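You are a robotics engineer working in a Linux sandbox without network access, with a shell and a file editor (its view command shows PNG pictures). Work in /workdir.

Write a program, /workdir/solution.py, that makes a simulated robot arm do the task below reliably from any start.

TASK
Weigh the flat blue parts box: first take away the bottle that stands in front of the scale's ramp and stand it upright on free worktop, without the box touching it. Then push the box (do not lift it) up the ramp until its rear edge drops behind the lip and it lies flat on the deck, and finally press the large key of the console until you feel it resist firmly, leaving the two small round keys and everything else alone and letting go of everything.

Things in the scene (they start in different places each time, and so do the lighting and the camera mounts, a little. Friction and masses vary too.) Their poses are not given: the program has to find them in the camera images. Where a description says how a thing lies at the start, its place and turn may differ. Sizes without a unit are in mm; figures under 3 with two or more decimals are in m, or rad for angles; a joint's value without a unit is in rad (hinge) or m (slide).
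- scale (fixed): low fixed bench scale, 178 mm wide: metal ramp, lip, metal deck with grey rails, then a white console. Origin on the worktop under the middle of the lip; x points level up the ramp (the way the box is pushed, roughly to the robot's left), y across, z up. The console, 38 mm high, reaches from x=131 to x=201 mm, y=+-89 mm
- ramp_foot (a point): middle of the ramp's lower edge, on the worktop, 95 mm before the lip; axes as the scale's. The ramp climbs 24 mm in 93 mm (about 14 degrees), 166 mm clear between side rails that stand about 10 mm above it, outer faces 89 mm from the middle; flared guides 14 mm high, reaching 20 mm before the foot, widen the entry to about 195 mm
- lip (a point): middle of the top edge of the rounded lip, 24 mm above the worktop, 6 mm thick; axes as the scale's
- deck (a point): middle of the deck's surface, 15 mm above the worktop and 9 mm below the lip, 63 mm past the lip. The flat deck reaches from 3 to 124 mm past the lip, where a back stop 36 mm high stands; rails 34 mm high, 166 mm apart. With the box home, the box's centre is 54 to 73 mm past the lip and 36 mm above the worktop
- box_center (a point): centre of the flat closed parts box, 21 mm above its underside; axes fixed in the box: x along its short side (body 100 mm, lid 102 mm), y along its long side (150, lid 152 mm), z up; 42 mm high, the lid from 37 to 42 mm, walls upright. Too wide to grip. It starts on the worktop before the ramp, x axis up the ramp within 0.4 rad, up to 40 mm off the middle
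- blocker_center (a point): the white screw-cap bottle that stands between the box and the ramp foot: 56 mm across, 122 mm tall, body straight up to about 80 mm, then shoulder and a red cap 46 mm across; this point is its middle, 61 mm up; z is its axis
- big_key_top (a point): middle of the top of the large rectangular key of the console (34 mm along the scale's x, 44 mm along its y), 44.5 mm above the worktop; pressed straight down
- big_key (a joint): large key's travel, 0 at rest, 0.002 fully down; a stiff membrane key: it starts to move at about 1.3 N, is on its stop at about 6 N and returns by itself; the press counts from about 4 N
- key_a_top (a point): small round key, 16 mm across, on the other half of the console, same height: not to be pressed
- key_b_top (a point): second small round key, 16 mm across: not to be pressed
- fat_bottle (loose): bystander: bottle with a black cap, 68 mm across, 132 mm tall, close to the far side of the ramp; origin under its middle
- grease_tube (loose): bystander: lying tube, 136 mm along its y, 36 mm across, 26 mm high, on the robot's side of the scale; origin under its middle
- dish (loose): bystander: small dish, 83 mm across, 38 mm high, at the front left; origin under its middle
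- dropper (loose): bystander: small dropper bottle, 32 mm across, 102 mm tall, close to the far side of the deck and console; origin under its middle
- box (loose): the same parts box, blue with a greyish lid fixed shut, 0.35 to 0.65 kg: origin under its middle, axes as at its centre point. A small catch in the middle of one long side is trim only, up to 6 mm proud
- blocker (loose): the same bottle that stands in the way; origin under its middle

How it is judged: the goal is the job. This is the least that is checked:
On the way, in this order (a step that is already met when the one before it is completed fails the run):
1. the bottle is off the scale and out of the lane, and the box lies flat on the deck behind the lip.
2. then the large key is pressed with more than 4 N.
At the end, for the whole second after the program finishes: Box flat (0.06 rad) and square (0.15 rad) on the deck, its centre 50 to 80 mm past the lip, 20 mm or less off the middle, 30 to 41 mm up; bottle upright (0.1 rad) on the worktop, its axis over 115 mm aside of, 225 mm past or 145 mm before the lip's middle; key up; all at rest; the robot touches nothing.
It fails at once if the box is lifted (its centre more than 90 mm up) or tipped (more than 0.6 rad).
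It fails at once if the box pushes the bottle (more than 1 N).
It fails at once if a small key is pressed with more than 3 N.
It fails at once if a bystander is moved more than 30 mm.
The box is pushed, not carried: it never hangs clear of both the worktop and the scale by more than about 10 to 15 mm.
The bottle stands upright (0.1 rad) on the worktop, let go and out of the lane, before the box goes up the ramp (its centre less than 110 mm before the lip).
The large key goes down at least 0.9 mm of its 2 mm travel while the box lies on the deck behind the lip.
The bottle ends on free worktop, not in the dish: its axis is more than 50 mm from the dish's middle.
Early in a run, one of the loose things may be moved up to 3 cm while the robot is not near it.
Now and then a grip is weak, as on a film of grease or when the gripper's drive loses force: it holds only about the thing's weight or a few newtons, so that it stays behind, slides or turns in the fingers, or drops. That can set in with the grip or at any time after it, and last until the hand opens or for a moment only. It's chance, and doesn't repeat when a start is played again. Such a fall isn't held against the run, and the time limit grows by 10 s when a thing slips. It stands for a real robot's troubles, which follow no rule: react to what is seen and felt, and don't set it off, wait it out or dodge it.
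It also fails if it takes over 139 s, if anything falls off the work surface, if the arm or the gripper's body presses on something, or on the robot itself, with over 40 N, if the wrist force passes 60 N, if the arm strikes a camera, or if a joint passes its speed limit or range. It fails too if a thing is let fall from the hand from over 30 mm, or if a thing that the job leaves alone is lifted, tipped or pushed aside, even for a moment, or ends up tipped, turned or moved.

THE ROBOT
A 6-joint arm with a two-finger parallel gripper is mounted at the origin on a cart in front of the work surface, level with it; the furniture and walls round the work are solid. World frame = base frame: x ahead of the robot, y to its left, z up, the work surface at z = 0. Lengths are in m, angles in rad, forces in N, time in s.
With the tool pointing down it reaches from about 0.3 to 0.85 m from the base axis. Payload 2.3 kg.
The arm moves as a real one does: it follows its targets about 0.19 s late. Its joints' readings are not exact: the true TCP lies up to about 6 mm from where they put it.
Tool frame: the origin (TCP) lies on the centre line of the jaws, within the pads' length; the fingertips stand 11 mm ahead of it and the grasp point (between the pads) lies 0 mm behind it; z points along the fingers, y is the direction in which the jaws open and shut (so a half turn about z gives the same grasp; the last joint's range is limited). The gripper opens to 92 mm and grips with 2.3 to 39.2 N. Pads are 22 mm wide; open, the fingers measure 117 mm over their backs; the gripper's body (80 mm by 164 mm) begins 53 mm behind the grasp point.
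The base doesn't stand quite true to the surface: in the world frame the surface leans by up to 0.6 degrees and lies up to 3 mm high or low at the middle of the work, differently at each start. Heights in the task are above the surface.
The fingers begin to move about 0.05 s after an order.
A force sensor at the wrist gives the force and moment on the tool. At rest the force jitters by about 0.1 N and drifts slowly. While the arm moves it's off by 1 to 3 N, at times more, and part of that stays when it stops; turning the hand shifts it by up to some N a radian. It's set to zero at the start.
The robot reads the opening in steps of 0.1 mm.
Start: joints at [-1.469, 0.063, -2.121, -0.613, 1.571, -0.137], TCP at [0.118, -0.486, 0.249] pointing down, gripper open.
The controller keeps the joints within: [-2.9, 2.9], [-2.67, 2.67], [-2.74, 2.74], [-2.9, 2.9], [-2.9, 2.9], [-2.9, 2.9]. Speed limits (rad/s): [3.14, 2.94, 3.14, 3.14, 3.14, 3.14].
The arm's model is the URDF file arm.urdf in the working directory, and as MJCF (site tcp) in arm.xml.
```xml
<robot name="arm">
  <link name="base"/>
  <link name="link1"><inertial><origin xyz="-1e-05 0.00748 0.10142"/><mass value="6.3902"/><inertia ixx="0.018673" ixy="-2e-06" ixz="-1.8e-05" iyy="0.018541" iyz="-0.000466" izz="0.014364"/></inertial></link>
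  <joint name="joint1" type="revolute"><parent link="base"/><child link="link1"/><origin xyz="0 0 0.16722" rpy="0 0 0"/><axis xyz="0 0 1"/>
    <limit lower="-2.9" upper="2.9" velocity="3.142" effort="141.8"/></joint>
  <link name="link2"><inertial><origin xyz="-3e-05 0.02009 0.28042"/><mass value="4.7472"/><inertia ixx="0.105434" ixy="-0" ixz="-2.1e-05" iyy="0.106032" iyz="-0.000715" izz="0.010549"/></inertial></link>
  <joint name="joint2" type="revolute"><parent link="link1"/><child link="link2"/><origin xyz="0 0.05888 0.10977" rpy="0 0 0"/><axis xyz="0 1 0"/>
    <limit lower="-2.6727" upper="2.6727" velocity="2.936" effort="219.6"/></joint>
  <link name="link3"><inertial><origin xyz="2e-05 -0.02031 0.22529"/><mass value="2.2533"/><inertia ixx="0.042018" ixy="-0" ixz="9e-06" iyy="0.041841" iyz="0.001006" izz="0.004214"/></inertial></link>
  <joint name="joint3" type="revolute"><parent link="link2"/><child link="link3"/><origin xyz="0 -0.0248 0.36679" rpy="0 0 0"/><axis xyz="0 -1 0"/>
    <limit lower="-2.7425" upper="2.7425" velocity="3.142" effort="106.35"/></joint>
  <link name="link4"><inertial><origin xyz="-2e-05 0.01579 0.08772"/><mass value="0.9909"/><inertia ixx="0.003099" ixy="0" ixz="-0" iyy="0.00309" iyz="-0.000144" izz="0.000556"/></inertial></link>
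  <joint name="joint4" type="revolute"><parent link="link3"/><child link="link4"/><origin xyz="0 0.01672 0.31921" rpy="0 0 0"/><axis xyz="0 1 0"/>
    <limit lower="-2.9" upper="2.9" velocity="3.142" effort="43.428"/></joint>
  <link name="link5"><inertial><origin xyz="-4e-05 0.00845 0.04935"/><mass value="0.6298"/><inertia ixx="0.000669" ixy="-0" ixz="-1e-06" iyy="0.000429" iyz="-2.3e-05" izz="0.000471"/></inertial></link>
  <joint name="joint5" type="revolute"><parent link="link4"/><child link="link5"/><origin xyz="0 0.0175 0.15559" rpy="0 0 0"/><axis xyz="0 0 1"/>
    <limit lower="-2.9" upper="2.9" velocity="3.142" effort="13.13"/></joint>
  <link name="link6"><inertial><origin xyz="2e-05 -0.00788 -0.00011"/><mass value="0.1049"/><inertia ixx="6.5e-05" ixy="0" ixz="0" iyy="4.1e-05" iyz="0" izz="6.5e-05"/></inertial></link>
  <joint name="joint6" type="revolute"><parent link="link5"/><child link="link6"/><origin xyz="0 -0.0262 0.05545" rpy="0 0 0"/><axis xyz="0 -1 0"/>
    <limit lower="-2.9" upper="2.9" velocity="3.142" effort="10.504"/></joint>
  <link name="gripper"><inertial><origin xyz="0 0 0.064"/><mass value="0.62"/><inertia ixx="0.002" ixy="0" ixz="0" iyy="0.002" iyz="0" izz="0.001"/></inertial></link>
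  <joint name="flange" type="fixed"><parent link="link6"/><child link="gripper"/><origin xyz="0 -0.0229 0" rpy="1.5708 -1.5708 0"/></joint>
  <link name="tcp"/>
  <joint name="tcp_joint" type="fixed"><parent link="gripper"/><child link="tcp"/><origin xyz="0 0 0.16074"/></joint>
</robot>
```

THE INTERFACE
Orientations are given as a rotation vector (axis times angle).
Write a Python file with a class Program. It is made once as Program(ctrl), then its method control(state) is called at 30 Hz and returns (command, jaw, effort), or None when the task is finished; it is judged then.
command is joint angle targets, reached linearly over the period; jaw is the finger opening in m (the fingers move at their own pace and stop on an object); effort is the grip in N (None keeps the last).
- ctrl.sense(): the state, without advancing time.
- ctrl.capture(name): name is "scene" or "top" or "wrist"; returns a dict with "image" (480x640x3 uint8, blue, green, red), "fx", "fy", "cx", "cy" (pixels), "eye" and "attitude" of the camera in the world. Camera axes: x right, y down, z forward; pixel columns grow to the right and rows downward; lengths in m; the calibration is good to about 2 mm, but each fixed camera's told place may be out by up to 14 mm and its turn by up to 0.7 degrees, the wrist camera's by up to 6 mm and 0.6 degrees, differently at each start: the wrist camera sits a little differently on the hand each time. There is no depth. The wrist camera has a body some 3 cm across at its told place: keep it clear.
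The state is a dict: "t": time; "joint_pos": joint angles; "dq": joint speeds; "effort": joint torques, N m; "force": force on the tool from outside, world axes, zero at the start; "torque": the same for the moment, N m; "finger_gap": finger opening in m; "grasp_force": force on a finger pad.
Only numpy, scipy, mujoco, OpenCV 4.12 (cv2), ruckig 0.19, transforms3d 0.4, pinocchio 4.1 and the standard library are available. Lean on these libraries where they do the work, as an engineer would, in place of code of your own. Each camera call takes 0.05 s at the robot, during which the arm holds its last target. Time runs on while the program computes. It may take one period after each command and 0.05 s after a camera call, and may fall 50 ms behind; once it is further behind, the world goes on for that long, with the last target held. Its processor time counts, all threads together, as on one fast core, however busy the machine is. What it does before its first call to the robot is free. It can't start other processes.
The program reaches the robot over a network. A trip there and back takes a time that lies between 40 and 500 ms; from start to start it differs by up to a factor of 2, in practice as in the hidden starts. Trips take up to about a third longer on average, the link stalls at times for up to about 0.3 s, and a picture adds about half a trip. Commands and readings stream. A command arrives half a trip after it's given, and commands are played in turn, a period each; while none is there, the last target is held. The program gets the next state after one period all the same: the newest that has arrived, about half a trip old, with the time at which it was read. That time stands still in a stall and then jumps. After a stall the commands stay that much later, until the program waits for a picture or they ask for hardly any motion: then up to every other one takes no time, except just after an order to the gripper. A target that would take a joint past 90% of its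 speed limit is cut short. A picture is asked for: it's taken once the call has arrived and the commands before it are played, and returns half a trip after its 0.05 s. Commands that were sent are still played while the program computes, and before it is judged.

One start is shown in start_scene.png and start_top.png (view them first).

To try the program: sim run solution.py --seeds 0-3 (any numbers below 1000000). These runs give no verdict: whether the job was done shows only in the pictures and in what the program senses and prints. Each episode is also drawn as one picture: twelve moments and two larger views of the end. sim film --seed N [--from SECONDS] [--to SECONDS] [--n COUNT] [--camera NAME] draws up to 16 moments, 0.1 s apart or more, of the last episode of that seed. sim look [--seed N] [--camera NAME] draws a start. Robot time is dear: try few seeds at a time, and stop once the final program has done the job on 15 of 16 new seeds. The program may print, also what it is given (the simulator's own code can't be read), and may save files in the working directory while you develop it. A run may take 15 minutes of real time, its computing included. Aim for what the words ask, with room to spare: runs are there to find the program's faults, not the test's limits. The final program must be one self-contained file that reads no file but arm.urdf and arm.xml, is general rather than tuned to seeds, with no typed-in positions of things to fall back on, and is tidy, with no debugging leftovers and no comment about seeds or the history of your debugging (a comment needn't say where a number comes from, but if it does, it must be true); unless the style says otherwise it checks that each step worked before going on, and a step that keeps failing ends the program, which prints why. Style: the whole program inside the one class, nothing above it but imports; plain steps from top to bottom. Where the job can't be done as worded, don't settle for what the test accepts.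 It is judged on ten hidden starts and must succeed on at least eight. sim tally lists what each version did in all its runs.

View /workdir/start_scene.png

View /workdir/start_top.png

```bash
cd /workdir; ls -la; cat arm.xml; sim --help; sim run --help; nproc; python -V
```

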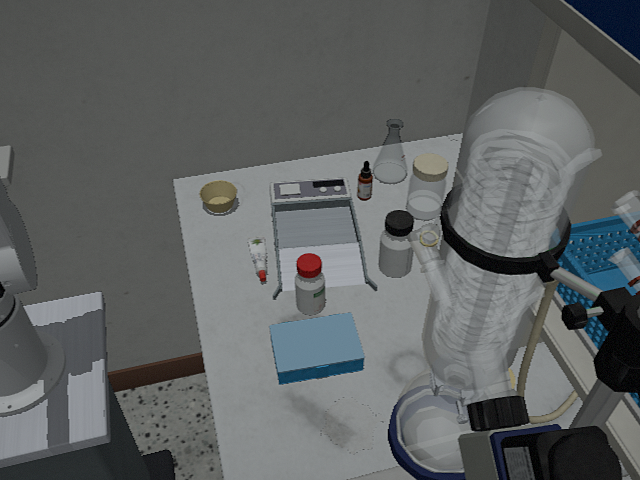

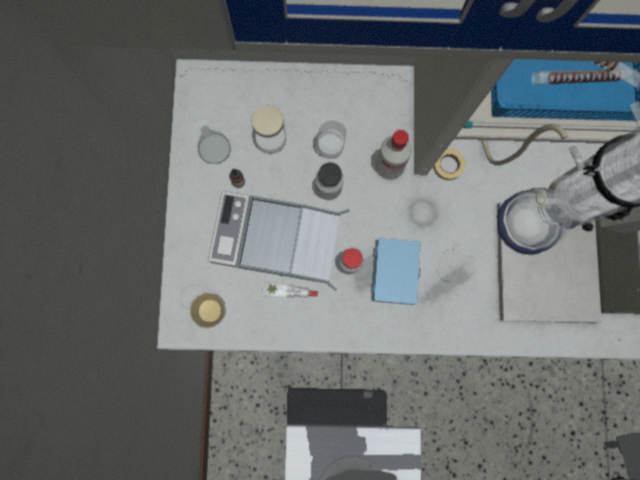

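```text
total 896
drwxr-xr-x  3 agent agent   4096 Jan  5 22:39 .
drwxr-xr-x 23 root  root    4096 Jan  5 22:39 ..
-rw-r--r--  1 agent agent   3055 Jan  1  1970 arm.urdf
-rw-r--r--  1 agent agent   2093 Jan  1  1970 arm.xml
drwxr-xr-x  2 agent agent   4096 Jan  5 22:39 pics
-rw-r--r--  1 agent agent 439569 Jan  1  1970 start_scene.png
-rw-r--r--  1 agent agent 450925 Jan  1  1970 start_top.png
<mujoco model="arm">
  <compiler angle="radian" eulerseq="XYZ"/>
  <worldbody>
    <body name="link1" pos="0 0 0.16722" euler="0 0 0">
      <joint name="joint1" axis="0 0 1" range="-2.9 2.9" armature="4.05"/>
      <inertial pos="-1e-05 0.00748 0.10142" mass="6.3902" fullinertia="0.018673 0.018541 0.014364 -2e-06 -1.8e-05 -0.000466"/>
      <body name="link2" pos="0 0.05888 0.10977" euler="0 0 0">
        <joint name="joint2" axis="0 1 0" range="-2.6727 2.6727" armature="10.9"/>
        <inertial pos="-3e-05 0.02009 0.28042" mass="4.7472" fullinertia="0.105434 0.106032 0.010549 -0 -2.1e-05 -0.000715"/>
        <body name="link3" pos="0 -0.0248 0.36679" euler="0 0 0">
          <joint name="joint3" axis="0 -1 0" range="-2.7425 2.7425" armature="3.7"/>
          <inertial pos="2e-05 -0.02031 0.22529" mass="2.2533" fullinertia="0.042018 0.041841 0.004214 -0 9e-06 0.001006"/>
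          <body name="link4" pos="0 0.01672 0.31921" euler="0 0 0">
            <joint name="joint4" axis="0 1 0" range="-2.9 2.9" armature="0.342"/>
            <inertial pos="-2e-05 0.01579 0.08772" mass="0.9909" fullinertia="0.003099 0.00309 0.000556 0 -0 -0.000144"/>
            <body name="link5" pos="0 0.0175 0.15559" euler="0 0 0">
              <joint name="joint5" axis="0 0 1" range="-2.9 2.9" armature="0.0969"/>
              <inertial pos="-4e-05 0.00845 0.04935" mass="0.6298" fullinertia="0.000669 0.000429 0.000471 -0 -1e-06 -2.3e-05"/>
              <body name="link6" pos="0 -0.0262 0.05545" euler="0 0 0">
                <joint name="joint6" axis="0 -1 0" range="-2.9 2.9" armature="0.0609"/>
                <inertial pos="2e-05 -0.00788 -0.00011" mass="0.1049" fullinertia="6.5e-05 4.1e-05 6.5e-05 0 0 0"/>
                <body name="gripper" pos="0 -0.0229 0" euler="1.5708 -1.5708 0">
                  <inertial pos="0 0 0.064" mass="0.62" diaginertia="0.002 0.002 0.001"/>
                  <site name="tcp" pos="0 0 0.16074"/>
                </body>
              </body>
            </body>
          </body>
        </body>
      </body>
    </body>
  </worldbody>
</mujoco>usage: sim [-h] {run,look,film,tally} ...

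positional arguments:
  {run,look,film,tally}

options:
  -h, --help            show this help message and exit
usage: sim run [-h] [--seeds SEEDS] [--film] program

positional arguments:
  program

options:
  -h, --help     show this help message and exit
  --seeds SEEDS
  --film
4
Python 3.13.15
```

```bash
cd /workdir; sim look --help; sim film --help; for s in 1 2 3 4 5 6; do sim look --seed $s --camera top; done; sim look --seed 1 --camera wrist; sim look --seed 1; ls pics
```

```text
usage: sim look [-h] [--seed SEED] [--camera CAMERA]

options:
  -h, --help       show this help message and exit
  --seed SEED
  --camera CAMERA
usage: sim film [-h] [--seed SEED] [--from START] [--to STOP] [--n N]
                [--camera CAMERA]

options:
  -h, --help       show this help message and exit
  --seed SEED
  --from START
  --to STOP
  --n N
  --camera CAMERA
picture: /workdir/pics/look_1.png
picture: /workdir/pics/look_2.png
picture: /workdir/pics/look_3.png
picture: /workdir/pics/look_4.png
picture: /workdir/pics/look_5.png
picture: /workdir/pics/look_6.png
picture: /workdir/pics/look_7.png
picture: /workdir/pics/look_8.png
look_1.png
look_2.png
look_3.png
look_4.png
look_5.png
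look_6.png
look_7.png
look_8.png
```

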